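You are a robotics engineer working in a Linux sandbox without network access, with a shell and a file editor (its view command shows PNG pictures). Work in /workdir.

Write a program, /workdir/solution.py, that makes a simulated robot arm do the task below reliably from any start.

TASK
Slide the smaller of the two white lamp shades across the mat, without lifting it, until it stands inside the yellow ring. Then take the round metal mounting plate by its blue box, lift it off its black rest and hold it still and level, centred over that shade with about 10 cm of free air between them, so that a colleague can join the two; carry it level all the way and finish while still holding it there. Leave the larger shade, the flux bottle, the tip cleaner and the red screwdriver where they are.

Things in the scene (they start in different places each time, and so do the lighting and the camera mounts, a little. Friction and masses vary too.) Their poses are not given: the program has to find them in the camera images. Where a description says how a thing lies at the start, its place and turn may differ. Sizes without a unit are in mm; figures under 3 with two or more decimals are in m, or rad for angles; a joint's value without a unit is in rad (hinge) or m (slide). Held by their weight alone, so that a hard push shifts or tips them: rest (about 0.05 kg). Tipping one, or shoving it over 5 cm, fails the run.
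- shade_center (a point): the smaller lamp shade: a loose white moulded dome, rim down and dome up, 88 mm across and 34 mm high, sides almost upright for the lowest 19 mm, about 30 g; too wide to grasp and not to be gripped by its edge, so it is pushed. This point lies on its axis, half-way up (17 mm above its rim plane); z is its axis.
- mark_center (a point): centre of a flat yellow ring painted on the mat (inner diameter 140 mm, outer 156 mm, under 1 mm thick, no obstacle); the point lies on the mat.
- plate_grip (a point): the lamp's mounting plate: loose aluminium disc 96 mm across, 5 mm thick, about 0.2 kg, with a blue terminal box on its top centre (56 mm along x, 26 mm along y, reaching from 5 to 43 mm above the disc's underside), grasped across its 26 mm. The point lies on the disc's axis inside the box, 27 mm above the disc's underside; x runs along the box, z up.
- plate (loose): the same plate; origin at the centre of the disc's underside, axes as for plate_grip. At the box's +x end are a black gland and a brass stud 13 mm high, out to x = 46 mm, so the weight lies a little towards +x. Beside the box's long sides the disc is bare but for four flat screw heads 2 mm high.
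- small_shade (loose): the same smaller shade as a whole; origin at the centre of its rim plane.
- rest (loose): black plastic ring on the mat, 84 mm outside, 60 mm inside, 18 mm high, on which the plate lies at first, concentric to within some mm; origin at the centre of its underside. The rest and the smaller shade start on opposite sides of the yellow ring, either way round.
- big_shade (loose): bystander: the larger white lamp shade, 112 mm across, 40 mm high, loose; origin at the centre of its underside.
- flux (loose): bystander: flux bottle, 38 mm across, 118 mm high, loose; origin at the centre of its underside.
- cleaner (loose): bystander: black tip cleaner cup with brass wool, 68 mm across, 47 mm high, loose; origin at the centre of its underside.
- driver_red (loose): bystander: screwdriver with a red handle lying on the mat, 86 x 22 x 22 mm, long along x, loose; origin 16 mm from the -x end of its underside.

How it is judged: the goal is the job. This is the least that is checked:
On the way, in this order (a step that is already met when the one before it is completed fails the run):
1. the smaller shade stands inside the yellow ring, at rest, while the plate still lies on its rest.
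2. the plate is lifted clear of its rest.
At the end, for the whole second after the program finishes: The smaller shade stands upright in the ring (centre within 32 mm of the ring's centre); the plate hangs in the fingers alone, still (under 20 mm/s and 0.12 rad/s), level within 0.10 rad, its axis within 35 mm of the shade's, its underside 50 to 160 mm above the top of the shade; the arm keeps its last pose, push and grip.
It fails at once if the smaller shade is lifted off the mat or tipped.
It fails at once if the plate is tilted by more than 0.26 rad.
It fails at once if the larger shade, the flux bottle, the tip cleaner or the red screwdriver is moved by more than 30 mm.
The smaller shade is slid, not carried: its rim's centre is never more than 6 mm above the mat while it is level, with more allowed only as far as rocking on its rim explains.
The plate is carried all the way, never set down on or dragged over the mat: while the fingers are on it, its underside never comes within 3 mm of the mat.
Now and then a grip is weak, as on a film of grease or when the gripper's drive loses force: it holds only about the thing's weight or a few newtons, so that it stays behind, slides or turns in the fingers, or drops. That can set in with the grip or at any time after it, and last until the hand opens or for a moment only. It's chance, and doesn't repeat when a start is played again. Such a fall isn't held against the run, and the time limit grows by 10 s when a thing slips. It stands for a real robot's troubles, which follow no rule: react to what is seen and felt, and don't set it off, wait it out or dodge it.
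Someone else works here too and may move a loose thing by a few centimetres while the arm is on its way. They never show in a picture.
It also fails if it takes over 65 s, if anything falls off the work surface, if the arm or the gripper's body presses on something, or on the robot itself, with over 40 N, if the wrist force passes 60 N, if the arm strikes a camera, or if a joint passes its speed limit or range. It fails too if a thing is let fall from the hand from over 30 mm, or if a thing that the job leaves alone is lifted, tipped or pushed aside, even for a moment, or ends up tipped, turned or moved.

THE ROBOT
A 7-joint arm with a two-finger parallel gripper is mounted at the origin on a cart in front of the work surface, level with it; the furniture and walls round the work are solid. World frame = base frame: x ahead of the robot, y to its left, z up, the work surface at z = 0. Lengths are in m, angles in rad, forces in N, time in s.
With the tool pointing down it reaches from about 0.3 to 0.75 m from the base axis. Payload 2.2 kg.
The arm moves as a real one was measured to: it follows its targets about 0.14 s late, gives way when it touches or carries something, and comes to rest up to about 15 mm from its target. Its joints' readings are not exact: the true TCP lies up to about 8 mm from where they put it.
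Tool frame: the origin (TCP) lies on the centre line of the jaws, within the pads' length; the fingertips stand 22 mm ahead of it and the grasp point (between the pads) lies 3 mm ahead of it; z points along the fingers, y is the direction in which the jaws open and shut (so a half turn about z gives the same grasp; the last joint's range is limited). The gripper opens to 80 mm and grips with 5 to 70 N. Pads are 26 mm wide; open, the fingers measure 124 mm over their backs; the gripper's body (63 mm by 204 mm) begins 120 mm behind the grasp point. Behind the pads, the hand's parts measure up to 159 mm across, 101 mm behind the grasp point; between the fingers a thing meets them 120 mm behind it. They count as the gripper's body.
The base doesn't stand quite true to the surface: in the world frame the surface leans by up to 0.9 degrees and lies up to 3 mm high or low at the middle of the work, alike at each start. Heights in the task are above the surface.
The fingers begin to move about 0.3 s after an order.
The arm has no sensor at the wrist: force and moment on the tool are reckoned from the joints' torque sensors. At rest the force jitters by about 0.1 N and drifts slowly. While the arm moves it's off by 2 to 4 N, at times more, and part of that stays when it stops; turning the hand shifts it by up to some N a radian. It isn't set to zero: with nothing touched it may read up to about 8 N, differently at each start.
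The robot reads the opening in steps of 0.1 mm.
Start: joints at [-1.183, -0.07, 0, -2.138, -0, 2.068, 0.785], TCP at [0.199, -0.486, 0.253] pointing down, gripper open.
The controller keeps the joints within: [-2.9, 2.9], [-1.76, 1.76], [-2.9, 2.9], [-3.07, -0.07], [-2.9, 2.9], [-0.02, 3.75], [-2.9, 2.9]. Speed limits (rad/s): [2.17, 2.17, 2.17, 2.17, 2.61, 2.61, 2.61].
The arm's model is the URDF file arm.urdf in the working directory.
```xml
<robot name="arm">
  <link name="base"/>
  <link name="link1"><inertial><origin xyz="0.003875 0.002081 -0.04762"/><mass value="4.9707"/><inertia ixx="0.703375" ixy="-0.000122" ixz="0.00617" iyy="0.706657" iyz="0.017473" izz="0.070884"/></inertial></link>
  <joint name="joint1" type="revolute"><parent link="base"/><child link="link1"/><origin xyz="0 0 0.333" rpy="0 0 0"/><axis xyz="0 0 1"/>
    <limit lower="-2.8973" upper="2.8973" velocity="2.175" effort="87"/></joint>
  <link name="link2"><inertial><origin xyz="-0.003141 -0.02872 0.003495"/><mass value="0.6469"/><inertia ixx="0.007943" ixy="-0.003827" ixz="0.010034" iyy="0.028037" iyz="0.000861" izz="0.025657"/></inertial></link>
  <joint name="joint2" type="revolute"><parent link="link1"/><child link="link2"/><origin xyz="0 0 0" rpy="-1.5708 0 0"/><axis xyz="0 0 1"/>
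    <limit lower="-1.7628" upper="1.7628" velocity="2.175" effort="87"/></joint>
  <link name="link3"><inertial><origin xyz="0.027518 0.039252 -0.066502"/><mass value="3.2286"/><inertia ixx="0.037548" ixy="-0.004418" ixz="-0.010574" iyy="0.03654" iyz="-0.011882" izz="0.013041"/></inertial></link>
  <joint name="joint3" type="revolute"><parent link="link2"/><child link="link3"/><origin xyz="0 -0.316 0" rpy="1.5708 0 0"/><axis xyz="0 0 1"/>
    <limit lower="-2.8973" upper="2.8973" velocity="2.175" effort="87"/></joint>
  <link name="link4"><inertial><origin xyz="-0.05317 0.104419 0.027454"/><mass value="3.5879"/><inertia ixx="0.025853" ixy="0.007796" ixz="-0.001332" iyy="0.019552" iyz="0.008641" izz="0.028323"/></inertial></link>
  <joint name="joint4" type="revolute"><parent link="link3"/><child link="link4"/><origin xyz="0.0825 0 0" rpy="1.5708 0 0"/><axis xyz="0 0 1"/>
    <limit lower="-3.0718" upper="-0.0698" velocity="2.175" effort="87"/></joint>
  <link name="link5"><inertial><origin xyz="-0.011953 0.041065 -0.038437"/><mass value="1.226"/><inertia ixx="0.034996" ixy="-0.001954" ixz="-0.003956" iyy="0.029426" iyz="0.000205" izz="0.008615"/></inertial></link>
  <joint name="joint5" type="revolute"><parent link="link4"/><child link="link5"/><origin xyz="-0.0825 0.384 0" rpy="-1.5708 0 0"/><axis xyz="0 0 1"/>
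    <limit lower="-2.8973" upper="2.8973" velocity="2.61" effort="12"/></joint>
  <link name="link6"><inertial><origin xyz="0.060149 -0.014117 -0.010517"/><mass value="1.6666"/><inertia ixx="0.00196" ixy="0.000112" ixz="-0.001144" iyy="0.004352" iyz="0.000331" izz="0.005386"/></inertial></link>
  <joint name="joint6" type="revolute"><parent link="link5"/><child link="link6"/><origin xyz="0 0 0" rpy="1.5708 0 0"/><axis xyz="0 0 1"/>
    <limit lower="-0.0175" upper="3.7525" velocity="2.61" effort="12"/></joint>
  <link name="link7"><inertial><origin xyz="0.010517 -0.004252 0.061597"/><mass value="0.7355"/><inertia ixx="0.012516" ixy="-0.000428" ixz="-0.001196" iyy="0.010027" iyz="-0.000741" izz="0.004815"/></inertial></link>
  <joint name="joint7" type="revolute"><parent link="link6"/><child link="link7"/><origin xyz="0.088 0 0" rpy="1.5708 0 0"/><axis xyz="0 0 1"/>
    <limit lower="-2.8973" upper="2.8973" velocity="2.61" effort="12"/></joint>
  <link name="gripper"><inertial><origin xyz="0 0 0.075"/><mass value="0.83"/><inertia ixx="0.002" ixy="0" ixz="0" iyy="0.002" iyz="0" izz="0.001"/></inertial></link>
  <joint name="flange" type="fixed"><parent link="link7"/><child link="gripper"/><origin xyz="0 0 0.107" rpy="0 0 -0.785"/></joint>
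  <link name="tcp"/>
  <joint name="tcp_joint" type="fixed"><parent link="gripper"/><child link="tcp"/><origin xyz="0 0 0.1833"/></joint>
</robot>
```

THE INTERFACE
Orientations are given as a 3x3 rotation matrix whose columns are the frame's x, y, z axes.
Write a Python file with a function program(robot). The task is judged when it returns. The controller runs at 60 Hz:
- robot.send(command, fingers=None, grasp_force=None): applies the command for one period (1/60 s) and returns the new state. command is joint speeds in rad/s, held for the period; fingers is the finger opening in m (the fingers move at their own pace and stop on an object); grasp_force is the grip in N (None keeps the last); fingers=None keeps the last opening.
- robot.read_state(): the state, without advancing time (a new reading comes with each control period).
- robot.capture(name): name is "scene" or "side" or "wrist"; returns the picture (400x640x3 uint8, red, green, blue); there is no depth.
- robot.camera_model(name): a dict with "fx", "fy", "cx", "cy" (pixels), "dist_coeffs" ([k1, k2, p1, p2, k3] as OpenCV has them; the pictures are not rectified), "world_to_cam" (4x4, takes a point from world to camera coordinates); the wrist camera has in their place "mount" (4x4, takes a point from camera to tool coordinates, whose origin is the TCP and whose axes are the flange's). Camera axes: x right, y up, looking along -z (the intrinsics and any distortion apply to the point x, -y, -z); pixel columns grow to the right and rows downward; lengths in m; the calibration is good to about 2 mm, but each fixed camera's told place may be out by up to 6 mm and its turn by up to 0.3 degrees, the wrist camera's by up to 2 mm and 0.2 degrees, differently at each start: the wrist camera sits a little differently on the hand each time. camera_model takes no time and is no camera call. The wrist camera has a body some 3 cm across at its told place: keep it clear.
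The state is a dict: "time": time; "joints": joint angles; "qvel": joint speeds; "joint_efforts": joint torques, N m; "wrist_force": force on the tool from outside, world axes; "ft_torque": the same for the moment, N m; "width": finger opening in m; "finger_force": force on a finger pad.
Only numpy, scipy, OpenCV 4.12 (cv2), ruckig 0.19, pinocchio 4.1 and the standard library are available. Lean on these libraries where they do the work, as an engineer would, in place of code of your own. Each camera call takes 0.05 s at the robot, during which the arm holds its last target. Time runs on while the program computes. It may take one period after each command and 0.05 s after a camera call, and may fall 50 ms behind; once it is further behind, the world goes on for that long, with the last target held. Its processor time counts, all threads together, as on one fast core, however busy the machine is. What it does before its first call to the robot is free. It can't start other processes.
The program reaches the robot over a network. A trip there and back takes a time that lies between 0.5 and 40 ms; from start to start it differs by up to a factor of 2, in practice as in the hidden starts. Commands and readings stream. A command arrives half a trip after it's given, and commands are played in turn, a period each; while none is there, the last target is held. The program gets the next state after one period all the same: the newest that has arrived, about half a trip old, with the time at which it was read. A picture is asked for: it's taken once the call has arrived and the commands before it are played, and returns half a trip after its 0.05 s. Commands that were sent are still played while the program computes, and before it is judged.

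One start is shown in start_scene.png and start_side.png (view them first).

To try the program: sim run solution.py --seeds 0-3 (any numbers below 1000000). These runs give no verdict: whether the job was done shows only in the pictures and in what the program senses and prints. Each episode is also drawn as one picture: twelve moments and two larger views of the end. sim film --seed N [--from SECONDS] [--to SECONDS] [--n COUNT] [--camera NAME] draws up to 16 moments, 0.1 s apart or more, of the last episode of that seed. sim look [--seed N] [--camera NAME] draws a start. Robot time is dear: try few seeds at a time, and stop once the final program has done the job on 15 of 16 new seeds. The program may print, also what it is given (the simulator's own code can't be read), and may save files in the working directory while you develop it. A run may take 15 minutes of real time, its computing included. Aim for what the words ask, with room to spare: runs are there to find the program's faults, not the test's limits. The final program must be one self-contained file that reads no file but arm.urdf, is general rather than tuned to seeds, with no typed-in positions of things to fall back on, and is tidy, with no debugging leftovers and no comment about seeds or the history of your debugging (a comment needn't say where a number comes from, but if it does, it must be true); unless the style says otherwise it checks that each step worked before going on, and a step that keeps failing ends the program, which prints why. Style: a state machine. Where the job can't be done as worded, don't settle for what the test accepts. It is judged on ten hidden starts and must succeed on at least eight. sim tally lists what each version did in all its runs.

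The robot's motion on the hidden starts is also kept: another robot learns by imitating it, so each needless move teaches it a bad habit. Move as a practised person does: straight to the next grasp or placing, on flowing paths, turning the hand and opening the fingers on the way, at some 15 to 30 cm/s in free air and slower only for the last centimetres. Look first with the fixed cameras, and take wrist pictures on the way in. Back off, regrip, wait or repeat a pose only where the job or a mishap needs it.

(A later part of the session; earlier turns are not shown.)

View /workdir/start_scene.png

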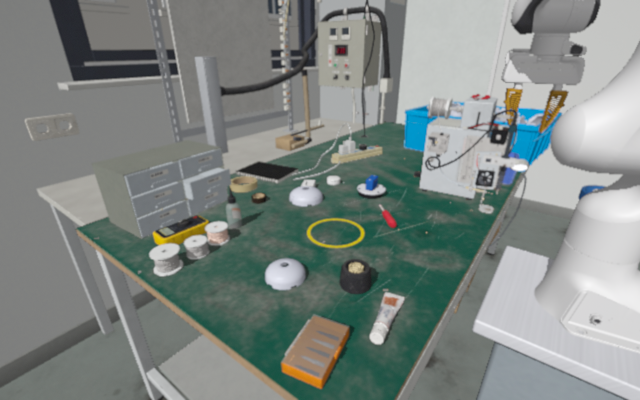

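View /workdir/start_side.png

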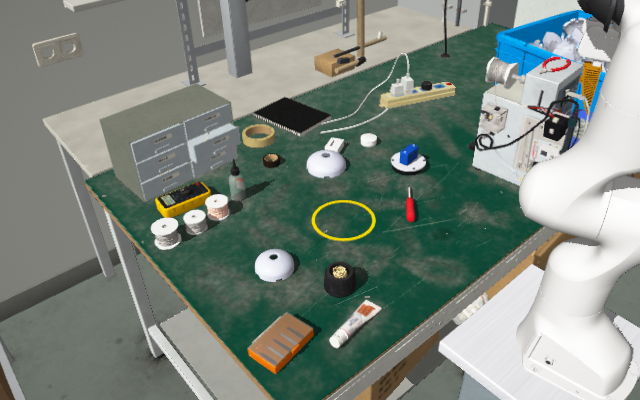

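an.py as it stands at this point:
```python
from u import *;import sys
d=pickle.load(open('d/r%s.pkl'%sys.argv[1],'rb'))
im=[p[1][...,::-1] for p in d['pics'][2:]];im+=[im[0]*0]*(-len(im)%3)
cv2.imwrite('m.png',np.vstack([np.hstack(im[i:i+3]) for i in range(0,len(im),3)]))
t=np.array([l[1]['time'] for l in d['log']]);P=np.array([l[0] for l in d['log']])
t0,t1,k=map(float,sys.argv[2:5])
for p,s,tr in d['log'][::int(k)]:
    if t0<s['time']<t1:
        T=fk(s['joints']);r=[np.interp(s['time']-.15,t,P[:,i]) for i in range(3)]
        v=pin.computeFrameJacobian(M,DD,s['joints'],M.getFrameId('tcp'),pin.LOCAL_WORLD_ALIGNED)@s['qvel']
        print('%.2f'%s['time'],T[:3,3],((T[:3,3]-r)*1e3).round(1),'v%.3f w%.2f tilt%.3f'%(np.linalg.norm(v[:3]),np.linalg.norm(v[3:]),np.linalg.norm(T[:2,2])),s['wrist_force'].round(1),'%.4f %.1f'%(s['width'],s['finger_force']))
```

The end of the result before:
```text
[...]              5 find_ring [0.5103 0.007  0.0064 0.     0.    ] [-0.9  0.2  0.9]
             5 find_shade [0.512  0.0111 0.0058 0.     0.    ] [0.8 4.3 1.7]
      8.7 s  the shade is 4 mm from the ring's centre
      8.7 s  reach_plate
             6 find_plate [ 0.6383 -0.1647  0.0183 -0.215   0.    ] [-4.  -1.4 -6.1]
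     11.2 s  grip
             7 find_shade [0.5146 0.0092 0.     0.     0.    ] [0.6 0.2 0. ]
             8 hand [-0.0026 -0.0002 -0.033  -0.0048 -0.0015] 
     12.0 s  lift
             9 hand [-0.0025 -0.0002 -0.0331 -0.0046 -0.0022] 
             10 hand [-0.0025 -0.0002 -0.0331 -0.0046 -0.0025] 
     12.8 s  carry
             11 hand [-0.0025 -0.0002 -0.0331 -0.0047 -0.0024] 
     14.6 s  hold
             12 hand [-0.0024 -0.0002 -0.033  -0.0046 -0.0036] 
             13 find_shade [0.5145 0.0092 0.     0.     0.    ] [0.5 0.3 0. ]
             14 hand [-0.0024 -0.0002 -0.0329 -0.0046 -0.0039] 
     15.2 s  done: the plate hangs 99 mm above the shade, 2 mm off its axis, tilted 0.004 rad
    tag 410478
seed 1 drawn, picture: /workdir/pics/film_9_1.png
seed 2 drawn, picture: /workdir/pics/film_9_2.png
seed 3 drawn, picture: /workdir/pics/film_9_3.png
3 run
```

```bash
cd /workdir; python3 an.py 410478 3.5 9 6; python3 an.py 410478 13.8 16 4;echo; python3 an.py 442922 4.1 4.3 6; cp m.png m2.png; python3 an.py 420105 3.2 9 10
```

View /workdir/m2.png

View /workdir/pics/film_6_9.png

```bash
cd /workdir; sim tally; sim film --seed 9 --from 4.6 --to 8 --n 12 --camera wrist
```

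```text
3.53 [0.4862 0.0007 0.2583] [ 0.7 -0.4  0.5] v0.279 w0.56 tilt0.002 [-1.4 -0.8  0.7] 0.0500 0.0
3.63 [0.4968 0.022  0.2438] [ 0.3 -0.3  0.8] v0.278 w0.56 tilt0.003 [-1.6 -1.2 -1. ] 0.0500 0.0
3.73 [0.5077 0.0431 0.2296] [ 0.2 -0.3  1.3] v0.276 w0.56 tilt0.003 [-1.   0.5  0.8] 0.0500 0.0
3.83 [0.5188 0.0642 0.2154] [ 0.2 -0.4  1.8] v0.278 w0.56 tilt0.004 [-1.4 -0.3 -0.1] 0.0500 0.0
3.93 [0.5299 0.0853 0.201 ] [ 0.3 -0.4  2.1] v0.279 w0.56 tilt0.004 [-0.6 -1.7 -0. ] 0.0500 0.0
4.03 [0.541  0.1064 0.1864] [ 0.4 -0.4  2.2] v0.280 w0.56 tilt0.004 [-2.5 -1.1  0.7] 0.0500 0.0
4.13 [0.5521 0.1275 0.1717] [ 0.5 -0.4  2.2] v0.281 w0.56 tilt0.003 [-1.3 -1.  -0. ] 0.0500 0.0
4.23 [0.5632 0.1487 0.1569] [ 0.6 -0.3  2.1] v0.282 w0.56 tilt0.003 [-1.1 -0.8 -0. ] 0.0500 0.0
4.33 [0.5742 0.1699 0.1421] [ 0.6 -0.3  2. ] v0.279 w0.56 tilt0.003 [-2.3 -2.9  0.3] 0.0500 0.0
4.43 [0.5849 0.1903 0.1279] [ 0.3 -0.9  2.4] v0.256 w0.52 tilt0.002 [-1.2 -0.9  0.1] 0.0500 0.0
4.53 [0.5939 0.2077 0.1159] [-0.6 -2.4  3.6] v0.199 w0.42 tilt0.001 [-1.5 -1.1 -1.8] 0.0500 0.0
4.69 [0.6031 0.2246 0.1045] [-1.3 -4.4  5.4] v0.082 w0.18 tilt0.001 [-1.1 -0.7 -0.4] 0.0500 0.0
4.79 [0.6053 0.2296 0.1013] [-0.2 -1.8  3.8] v0.052 w0.14 tilt0.002 [-0.6 -1.1  0.8] 0.0500 0.0
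4.89 [0.6034 0.2351 0.0988] [-2.6  0.1  2.9] v0.081 w0.19 tilt0.002 [-1.8 -1.   0. ] 0.0500 0.0
4.99 [0.5994 0.2433 0.0975] [-3.9  2.7  1.8] v0.097 w0.25 tilt0.004 [-1.9 -1.  -0.8] 0.0500 0.0
5.09 [0.5959 0.2508 0.0958] [-3.4  2.5  0.5] v0.073 w0.24 tilt0.004 [-0.8 -0.9  1. ] 0.0500 0.0
5.19 [0.5948 0.2549 0.0904] [-0.9 -0.3 -2.3] v0.081 w0.13 tilt0.004 [-1.5  0.6  1.1] 0.0500 0.0
5.29 [0.5954 0.2555 0.0807] [ 1.2 -2.5 -5.6] v0.109 w0.00 tilt0.004 [-0.5 -0.8  0.4] 0.0500 0.0
5.39 [0.5962 0.2559 0.0697] [ 2.1 -2.4 -6.8] v0.107 w0.01 tilt0.003 [-1.  -1.3  0.5] 0.0500 0.0
5.49 [0.5969 0.2565 0.0598] [ 2.8 -1.8 -5.2] v0.091 w0.02 tilt0.001 [-0.8 -1.5 -0.2] 0.0500 0.0
5.59 [0.5975 0.2573 0.0519] [ 3.4 -1.  -1.8] v0.069 w0.03 tilt0.002 [-0.4 -0.5 -0.3] 0.0500 0.0
5.69 [0.5978 0.2582 0.0463] [ 3.7 -0.1  2. ] v0.044 w0.02 tilt0.004 [-0.6 -1.   0.4] 0.0500 0.0
5.79 [0.5978 0.2587 0.0431] [3.7 0.4 4.5] v0.023 w0.01 tilt0.004 [ 0.3 -0.8  0.6] 0.0500 0.0
5.89 [0.5962 0.258  0.0409] [2.3 0.4 4.5] v0.037 w0.05 tilt0.003 [-0.8 -0.2  0.2] 0.0500 0.0
5.99 [0.5933 0.2553 0.0377] [0.4 0.7 1.6] v0.066 w0.05 tilt0.000 [-1.1  0.5  0.3] 0.0500 0.0
6.09 [0.5898 0.2487 0.0348] [-0.9  0.8 -1.3] v0.093 w0.02 tilt0.002 [-0.9  0.5  0.1] 0.0500 0.0
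6.19 [0.5867 0.239  0.0334] [-0.7  1.3 -2.8] v0.111 w0.01 tilt0.002 [-0.5 -0.   0.4] 0.0500 0.0
6.29 [0.5835 0.2277 0.0334] [ 0.2  2.  -2.8] v0.122 w0.01 tilt0.001 [ 0.3 -1.2  0.6] 0.0500 0.0
6.39 [0.5801 0.2155 0.0341] [ 0.8  2.1 -2.1] v0.130 w0.01 tilt0.000 [-1.2  0.   0.1] 0.0500 0.0
6.56 [0.5738 0.1956 0.0356] [ 1.3  2.8 -0.7] v0.101 w0.01 tilt0.000 [-1.5 -0.7  0.8] 0.0500 0.0
6.66 [0.5704 0.1867 0.0364] [-0.8 -1.9  0.1] v0.095 w0.01 tilt0.000 [-1.2 -0.4  0.8] 0.0500 0.0
6.76 [0.5667 0.1771 0.0365] [-0.4  0.8  0.1] v0.111 w0.00 tilt0.001 [-0.4 -0.5  0.3] 0.0500 0.0
6.86 [0.5628 0.1658 0.0362] [-0.2  1.8 -0.2] v0.126 w0.01 tilt0.000 [-1.5  0.3 -0.5] 0.0500 0.1
6.96 [0.559  0.1532 0.0359] [ 0.1  1.6 -0.5] v0.136 w0.01 tilt0.000 [-1.7 -0.3 -0.6] 0.0500 0.1
7.06 [0.5552 0.1401 0.0359] [ 0.3  0.8 -0.6] v0.138 w0.01 tilt0.000 [-0.6 -1.   0.3] 0.0500 0.1
7.16 [0.5512 0.127  0.036 ] [ 0.4  0.  -0.5] v0.135 w0.01 tilt0.000 [-0.8 -0.   0.4] 0.0500 0.0
7.26 [0.547  0.1142 0.0362] [ 0.2 -0.4 -0.4] v0.133 w0.00 tilt0.000 [-1.5 -1.3  0.1] 0.0500 0.0
7.36 [0.5427 0.1019 0.0363] [-0.  -0.4 -0.4] v0.129 w0.00 tilt0.001 [-1.4 -1.2 -0.7] 0.0500 0.0
7.46 [0.5384 0.0897 0.0363] [-0.2 -0.2 -0.3] v0.127 w0.00 tilt0.001 [-1.2 -0.4 -0.4] 0.0500 0.0
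7.56 [0.5343 0.0781 0.0364] [-0.3  0.5 -0.3] v0.117 w0.01 tilt0.001 [-0.4 -1.3 -0.2] 0.0500 0.0
7.66 [0.5307 0.0681 0.0364] [-0.2  1.6 -0.4] v0.094 w0.01 tilt0.001 [-0.7 -0.6  0.4] 0.0500 0.0
7.76 [0.5279 0.0609 0.0363] [-0.3  2.6 -0.5] v0.061 w0.01 tilt0.001 [-1.7 -0.5 -0.4] 0.0500 0.0
7.86 [0.5263 0.0566 0.0361] [-0.5  2.7 -0.7] v0.032 w0.04 tilt0.003 [-1.2 -1.1 -0.1] 0.0500 0.0
7.96 [0.5261 0.0547 0.0359] [-0.2  2.3 -0.9] v0.010 w0.02 tilt0.003 [-0.8 -0.7  0.2] 0.0500 0.1
8.06 [0.5262 0.0543 0.0359] [-0.1  1.9 -0.9] v0.001 w0.00 tilt0.003 [-1.  -0.6  0.3] 0.0500 0.1
8.16 [0.5262 0.0543 0.0359] [-0.2  1.5 -0.9] v0.000 w0.00 tilt0.003 [-1.  -0.4  0.1] 0.0500 0.0
8.26 [0.5263 0.0544 0.036 ] [-0.8 -0.6 -0.8] v0.007 w0.01 tilt0.003 [-1.3 -0.7 -0.1] 0.0500 0.0
8.36 [0.5279 0.0552 0.0376] [-0.3 -3.   0.1] v0.043 w0.06 tilt0.001 [-0.8 -1.2 -0.7] 0.0500 0.0
8.46 [0.5297 0.0559 0.0448] [ 0.7 -4.9  2.8] v0.113 w0.04 tilt0.006 [-1.9 -0.4 -1.8] 0.0500 0.0
8.56 [0.5301 0.0562 0.0588] [ 0.8 -5.2  4.9] v0.160 w0.01 tilt0.009 [-0.4 -0.7 -1.3] 0.0500 0.0
8.66 [0.5291 0.0572 0.0752] [-0.2 -4.3  3.9] v0.166 w0.05 tilt0.006 [-1.2 -0.5  0. ] 0.0500 0.0
8.82 [0.5281 0.0586 0.0978] [-1.2 -2.9 -2.4] v0.093 w0.04 tilt0.002 [-1.1 -0.6 -0.2] 0.0500 0.0
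8.93 [0.527  0.0585 0.1053] [-2.3 -2.9 -2.5] v0.059 w0.11 tilt0.004 [-1.5 -0.8 -0.4] 0.0500 0.0
13.83 [ 0.5798 -0.0792  0.1738] [ 2.2 -2.4  0.9] v0.143 w0.01 tilt0.000 [ 0.7  0.2 -2.6] 0.0239 50.0
13.90 [ 0.5739 -0.0721  0.1732] [-1.4  1.7  0.4] v0.137 w0.02 tilt0.000 [-1.3  0.3 -3.1] 0.0239 50.0
13.97 [ 0.5681 -0.0647  0.1727] [-1.7  1.1 -0.2] v0.146 w0.02 tilt0.000 [-0.1 -0.5 -2.4] 0.0239 50.0
14.03 [ 0.562  -0.0567  0.1722] [-0.7 -0.5 -0.7] v0.158 w0.02 tilt0.001 [-1.  0. -3.] 0.0239 50.0
14.10 [ 0.5556 -0.0478  0.1718] [-0.1 -1.4 -1. ] v0.170 w0.01 tilt0.001 [ 0.2  0.  -2.4] 0.0239 50.0
14.17 [ 0.5491 -0.0381  0.1716] [ 0.4 -1.5 -1.2] v0.179 w0.01 tilt0.001 [-0.1  0.7 -2.9] 0.0239 50.0
14.23 [ 0.5424 -0.0281  0.1716] [ 0.7 -1.2 -1.3] v0.180 w0.01 tilt0.001 [-0.3  0.  -3.7] 0.0239 50.0
14.30 [ 0.5358 -0.0184  0.1717] [ 1.  -1.1 -1.2] v0.170 w0.01 tilt0.001 [-0.2  0.8 -2.6] 0.0239 50.0
14.37 [ 0.5297 -0.0098  0.1717] [ 1.3 -1.3 -1.2] v0.148 w0.01 tilt0.002 [-0.2 -0.3 -2.7] 0.0239 50.0
14.43 [ 0.5243 -0.0028  0.1716] [ 1.3 -1.8 -1.3] v0.116 w0.01 tilt0.002 [-0.4  0.4 -2.3] 0.0239 50.0
14.50 [0.52   0.0024 0.1715] [ 1.1 -2.4 -1.4] v0.085 w0.02 tilt0.003 [-1.4  1.6 -2.7] 0.0239 50.0
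14.57 [0.5167 0.0058 0.1714] [ 0.4 -2.5 -1.5] v0.057 w0.03 tilt0.004 [-1.5  0.5 -2.5] 0.0239 50.0
14.63 [0.5147 0.0078 0.1713] [-0.3 -2.3 -1.5] v0.028 w0.04 tilt0.005 [-2.4  0.5 -3.7] 0.0239 50.0
14.70 [0.5142 0.0087 0.1713] [-0.4 -2.  -1.5] v0.007 w0.01 tilt0.005 [-1.6  1.3 -3. ] 0.0239 50.0
14.77 [0.5142 0.009  0.1713] [-0.4 -1.8 -1.5] v0.002 w0.00 tilt0.005 [-1.6  0.7 -3.2] 0.0239 50.0
14.83 [0.5141 0.0091 0.1713] [-0.4 -1.7 -1.5] v0.001 w0.00 tilt0.005 [-1.2  0.5 -3.1] 0.0239 50.0
15.03 [0.5142 0.0091 0.1714] [-0.4 -1.7 -1.5] v0.000 w0.00 tilt0.005 [-1.4  0.4 -3.2] 0.0239 50.0
15.09 [0.5142 0.0091 0.1714] [-0.4 -1.7 -1.5] v0.001 w0.00 tilt0.005 [-1.5  0.3 -3.2] 0.0239 50.0

4.11 [0.5761 0.1324 0.1982] [ 0.4 -0.2  1.9] v0.281 w0.49 tilt0.003 [-1.3  0.7 -0.9] 0.0500 0.0
4.21 [0.5886 0.1539 0.1851] [ 0.4 -0.2  1.8] v0.281 w0.49 tilt0.003 [-1.9  2.  -1.5] 0.0500 0.0
3.29 [ 0.4322 -0.2491  0.2019] [2.5 1.7 1.6] v0.284 w0.89 tilt0.004 [-4.5  2.  -1.3] 0.0500 0.0
3.46 [ 0.439  -0.2606  0.1578] [1.9 0.2 2.5] v0.261 w0.87 tilt0.004 [-3.3  1.6 -1.5] 0.0500 0.0
3.68 [ 0.4458 -0.2705  0.1149] [0.9 1.  8.1] v0.111 w0.37 tilt0.009 [-4.6  1.6 -2.5] 0.0500 0.0
3.85 [ 0.447  -0.2717  0.1047] [0.5 2.  7.7] v0.038 w0.19 tilt0.008 [-2.8  1.6 -1. ] 0.0500 0.0
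4.02 [ 0.4445 -0.2728  0.0978] [-2.4  2.9  3.4] v0.053 w0.43 tilt0.003 [-3.1  4.4 -0.8] 0.0500 0.0
4.18 [ 0.4433 -0.2795  0.0919] [-3.4  1.5 -2.5] v0.055 w0.75 tilt0.010 [-4.9  2.6 -1.1] 0.0500 0.0
4.35 [ 0.4445 -0.2869  0.0893] [-2.   0.2 -4.8] v0.041 w0.63 tilt0.010 [-3.9  2.2 -0.2] 0.0500 0.0
4.52 [ 0.4461 -0.2898  0.0827] [-0.2  0.5 -6. ] v0.064 w0.18 tilt0.005 [-4.3  2.1  0.1] 0.0500 0.0
4.68 [ 0.4481 -0.2911  0.0698] [ 1.7 -0.4 -3.3] v0.089 w0.03 tilt0.001 [-3.9  0.8 -0.6] 0.0500 0.0
4.85 [ 0.4498 -0.2922  0.0548] [ 3.4 -1.5  1.5] v0.088 w0.02 tilt0.004 [-4.   2.2 -1. ] 0.0500 0.0
5.02 [ 0.4505 -0.2927  0.0426] [ 4.1 -2.   5.1] v0.054 w0.00 tilt0.007 [-4.8  1.6 -0.3] 0.0500 0.0
5.18 [ 0.4486 -0.2912  0.0363] [ 2.1 -1.2  4.4] v0.043 w0.04 tilt0.004 [-5.   1.7 -0.5] 0.0500 0.0
5.35 [ 0.4465 -0.2821  0.0313] [-1.4  0.6 -0.2] v0.084 w0.09 tilt0.001 [-3.7  1.1 -1.5] 0.0500 0.0
5.52 [ 0.4417 -0.2676  0.029 ] [-2.8 -1.  -2.5] v0.107 w1.01 tilt0.002 [-4.8  0.3 -1. ] 0.0500 0.1
5.68 [ 0.4446 -0.2471  0.0292] [ 2.2 -1.3 -2.3] v0.132 w0.38 tilt0.001 [-3.5  1.3 -2. ] 0.0500 0.0
5.91 [ 0.4549 -0.2237  0.0291] [ 1.2 -3.8 -2.4] v0.084 w0.10 tilt0.001 [-3.5  2.1 -1.8] 0.0500 0.0
6.08 [ 0.4615 -0.2098  0.0292] [ 0.3 -2.8 -2.4] v0.109 w0.19 tilt0.001 [-4.1  0.3 -1.2] 0.0500 0.1
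6.24 [ 0.4715 -0.1916  0.0305] [-1.8 -2.5 -1.1] v0.138 w0.16 tilt0.001 [-4.4  0.7 -1.8] 0.0500 0.0
6.41 [ 0.4846 -0.1723  0.0327] [-2.1 -0.2  1.2] v0.139 w0.08 tilt0.002 [-4.2  2.  -0.7] 0.0500 0.0
6.58 [ 0.4993 -0.1552  0.0336] [-1.7  0.6  2.1] v0.131 w0.00 tilt0.002 [-4.1  2.9 -1.3] 0.0500 0.0
6.74 [ 0.5144 -0.1398  0.033 ] [-1.4  0.1  1.5] v0.129 w0.10 tilt0.001 [-4.5  1.7 -0.9] 0.0500 0.0
6.91 [ 0.5298 -0.1248  0.0322] [-1.  -0.5  0.7] v0.130 w0.20 tilt0.001 [-3.5  1.3 -1.2] 0.0500 0.1
7.08 [ 0.5443 -0.1083  0.0317] [-0.8 -0.2  0.2] v0.131 w0.18 tilt0.000 [-3.4  1.  -1.4] 0.0500 0.1
7.24 [ 0.5563 -0.0898  0.0317] [-0.2 -0.1  0.2] v0.133 w0.23 tilt0.000 [-4.1  3.  -1.9] 0.0500 0.1
7.41 [ 0.5682 -0.0759  0.0314] [ 0.1 -2.1 -0.1] v0.082 w1.22 tilt0.001 [-4.8  2.8 -1.2] 0.0500 0.0
7.58 [ 0.5777 -0.0662  0.0314] [-0.1 -0.  -0.1] v0.080 w1.30 tilt0.000 [-4.5  0.8 -0.5] 0.0500 0.0
7.74 [ 0.5858 -0.0565  0.0316] [-0.1  1.5  0.1] v0.072 w1.30 tilt0.000 [-4.4  0.6 -0.8] 0.0500 0.0
7.91 [ 0.5911 -0.0477  0.0318] [-0.4  0.5  0.4] v0.050 w1.05 tilt0.001 [-4.7  0.9 -2. ] 0.0500 0.0
8.07 [ 0.5926 -0.0426  0.0324] [-0.6 -2.   1. ] v0.017 w0.46 tilt0.003 [-4.9 -0.4 -0.7] 0.0500 0.0
8.24 [ 0.5928 -0.0403  0.0324] [-0.9 -1.5  1. ] v0.013 w0.04 tilt0.003 [-6.   0.6 -1. ] 0.0500 0.0
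8.41 [ 0.5931 -0.0392  0.0325] [-0.8 -0.1  1. ] v0.007 w0.03 tilt0.004 [-6.6 -0.1 -1.7] 0.0500 0.0
8.57 [ 0.5959 -0.0399  0.0332] [0.1 2.8 1.7] v0.031 w0.04 tilt0.002 [-5.8  1.3 -2.1] 0.0500 0.0
8.74 [ 0.5999 -0.0415  0.0425] [1.9 5.3 4.4] v0.103 w0.01 tilt0.002 [-5.   0.7 -1.9] 0.0500 0.0
8.91 [ 0.5999 -0.0433  0.0646] [1.6 4.  1.9] v0.152 w0.04 tilt0.001 [-4.6 -0.  -2. ] 0.0500 0.0
```

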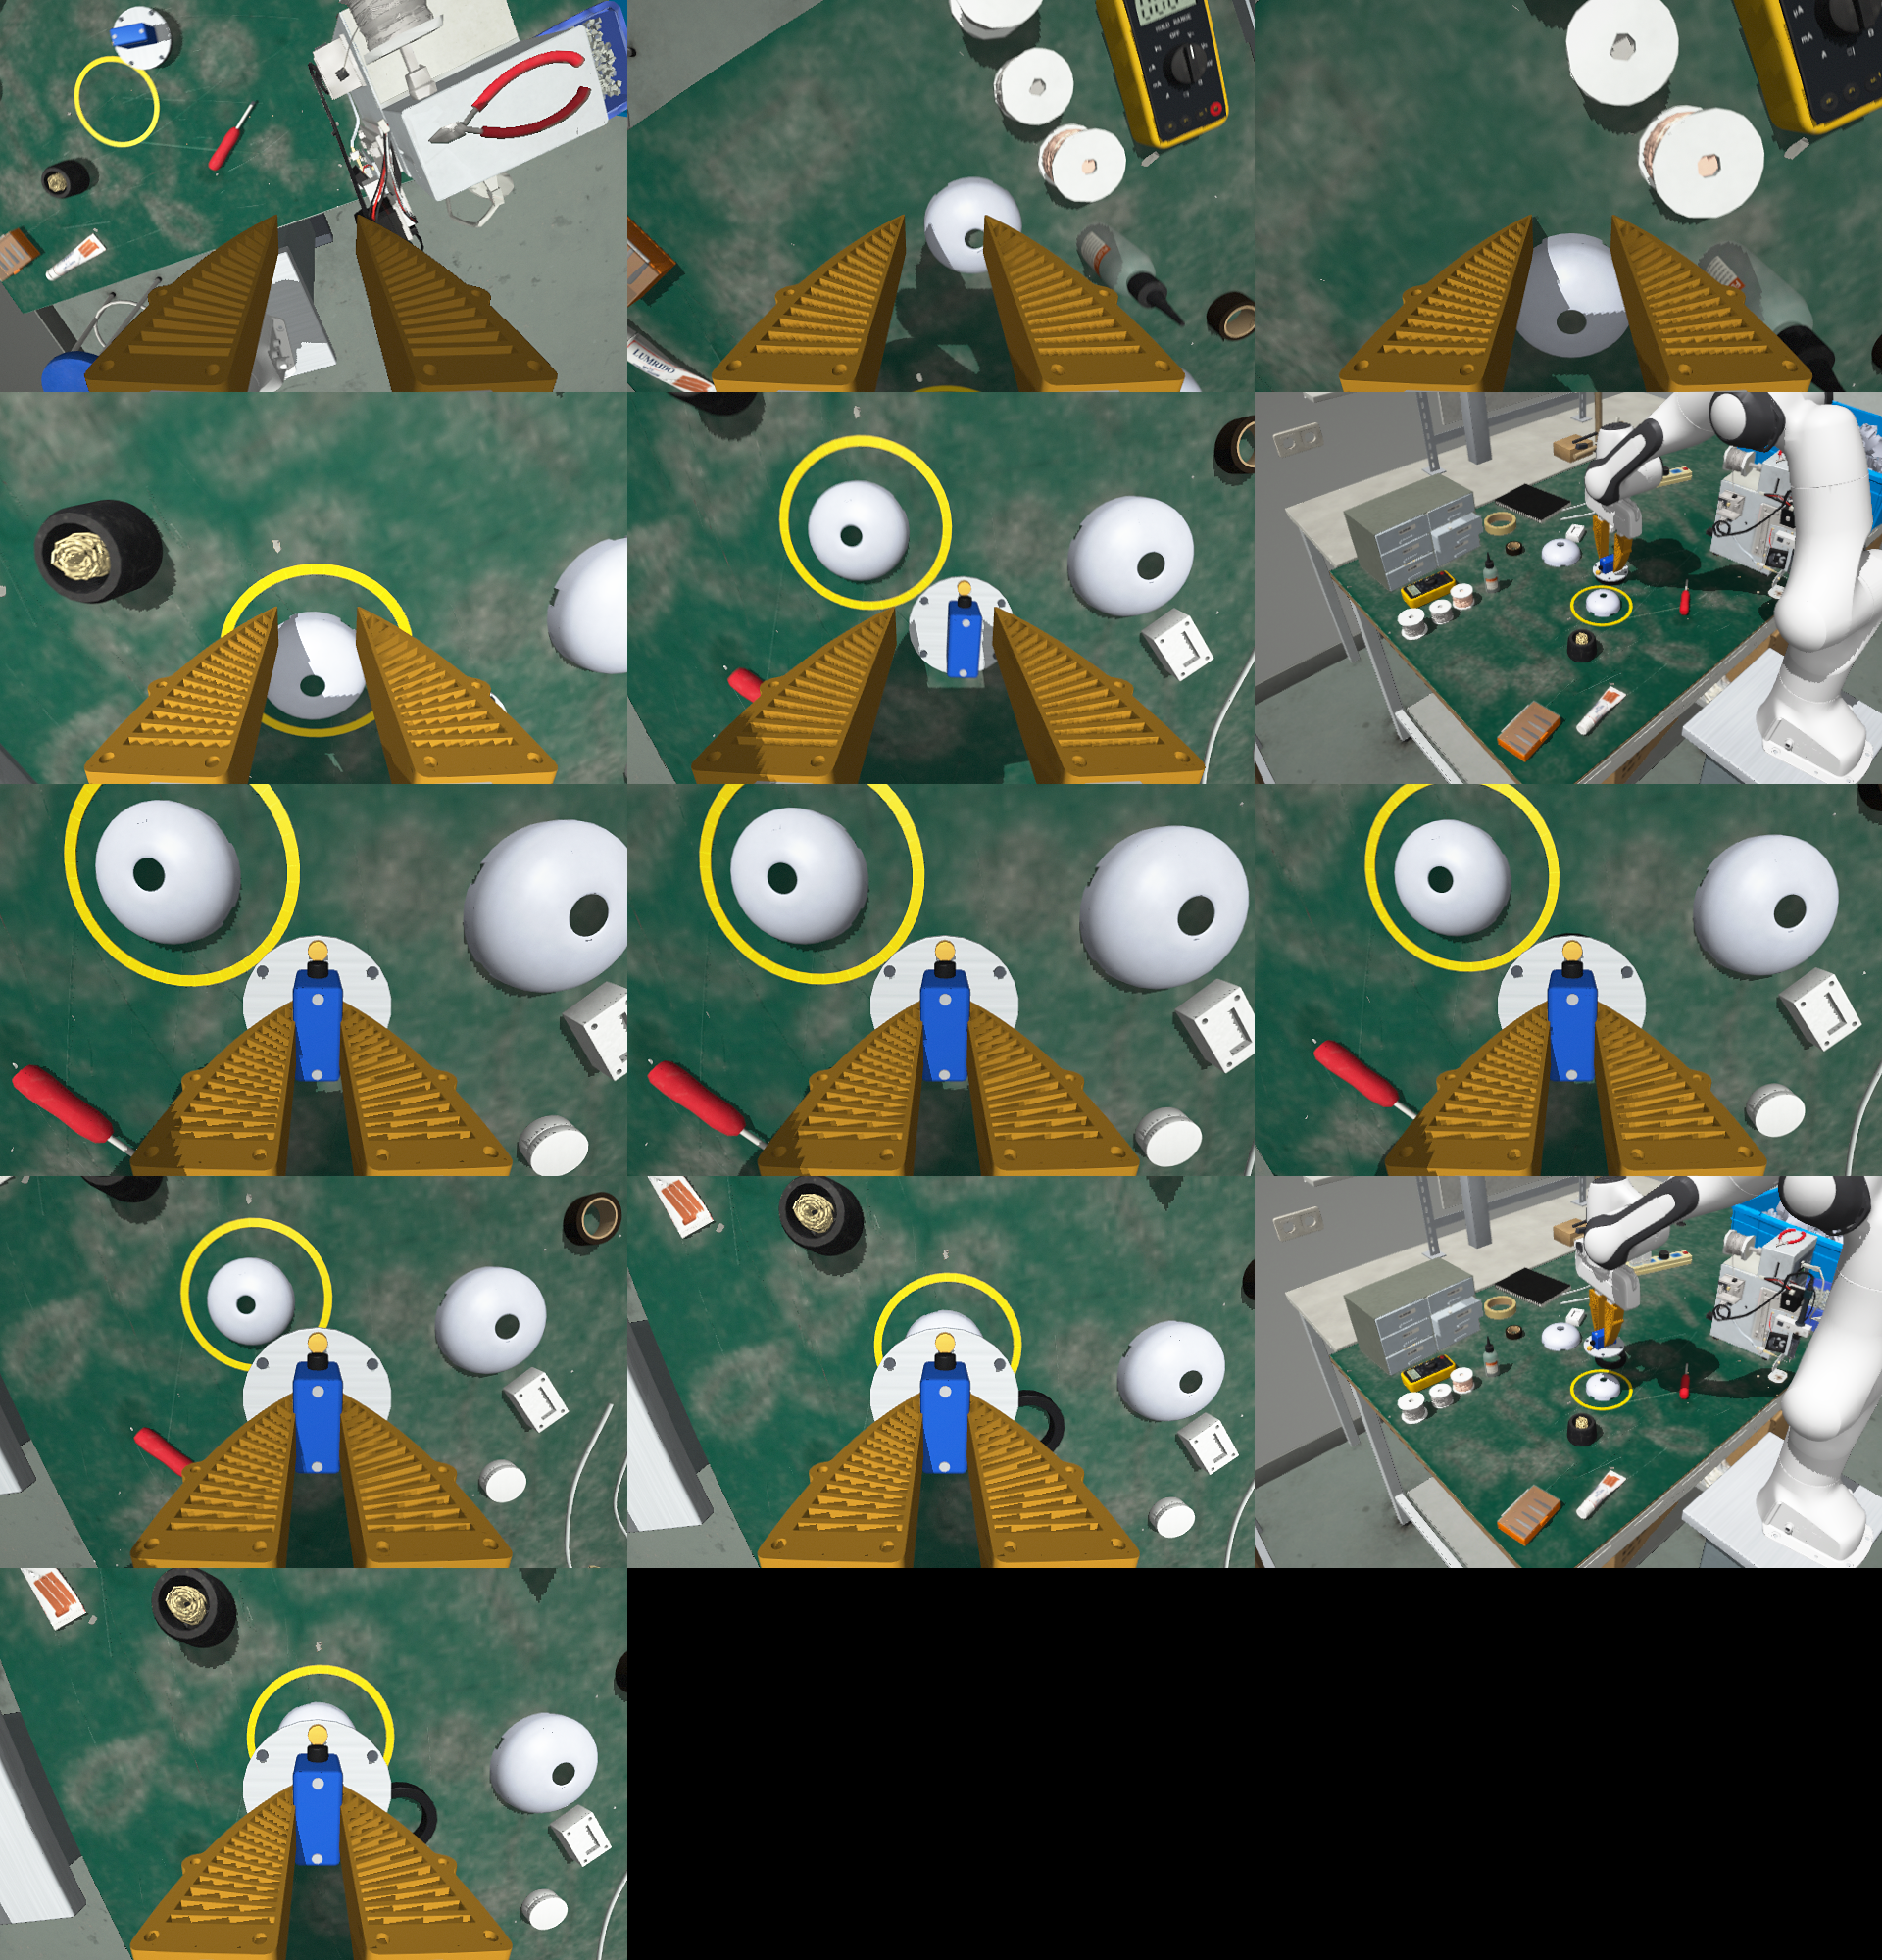

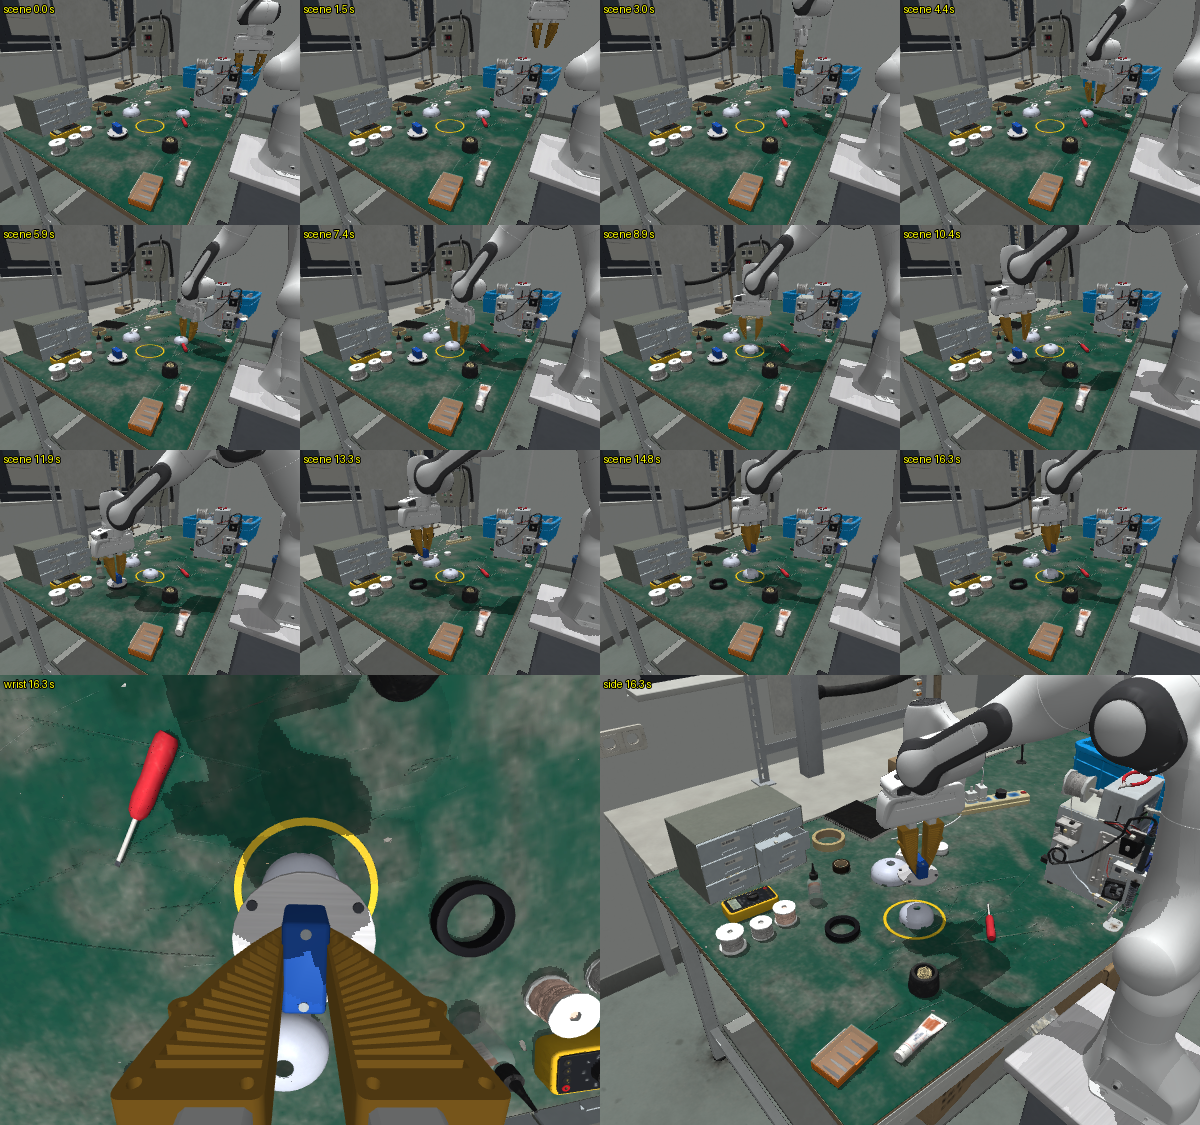

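```text
version 1, probe.py: 2 runs, on seeds 0-1; peak wrist force 0 N, highest fall 0 mm, largest shift of a thing to be left alone 0 mm
version 2, survey.py: 1 runs, on seeds 0; peak wrist force 1 N, highest fall 0 mm, largest shift of a thing to be left alone 0 mm
version 3, dev.py: 2 runs, on seeds 9,12; peak wrist force 10 N, highest fall 0 mm, largest shift of a thing to be left alone 0 mm
version 4, dev.py: 4 runs, on seeds 1-3,9; peak wrist force 4 N, highest fall 0 mm, largest shift of a thing to be left alone 11 mm
The program as it stands hasn't run.
picture: /workdir/pics/part_0_9.png
```

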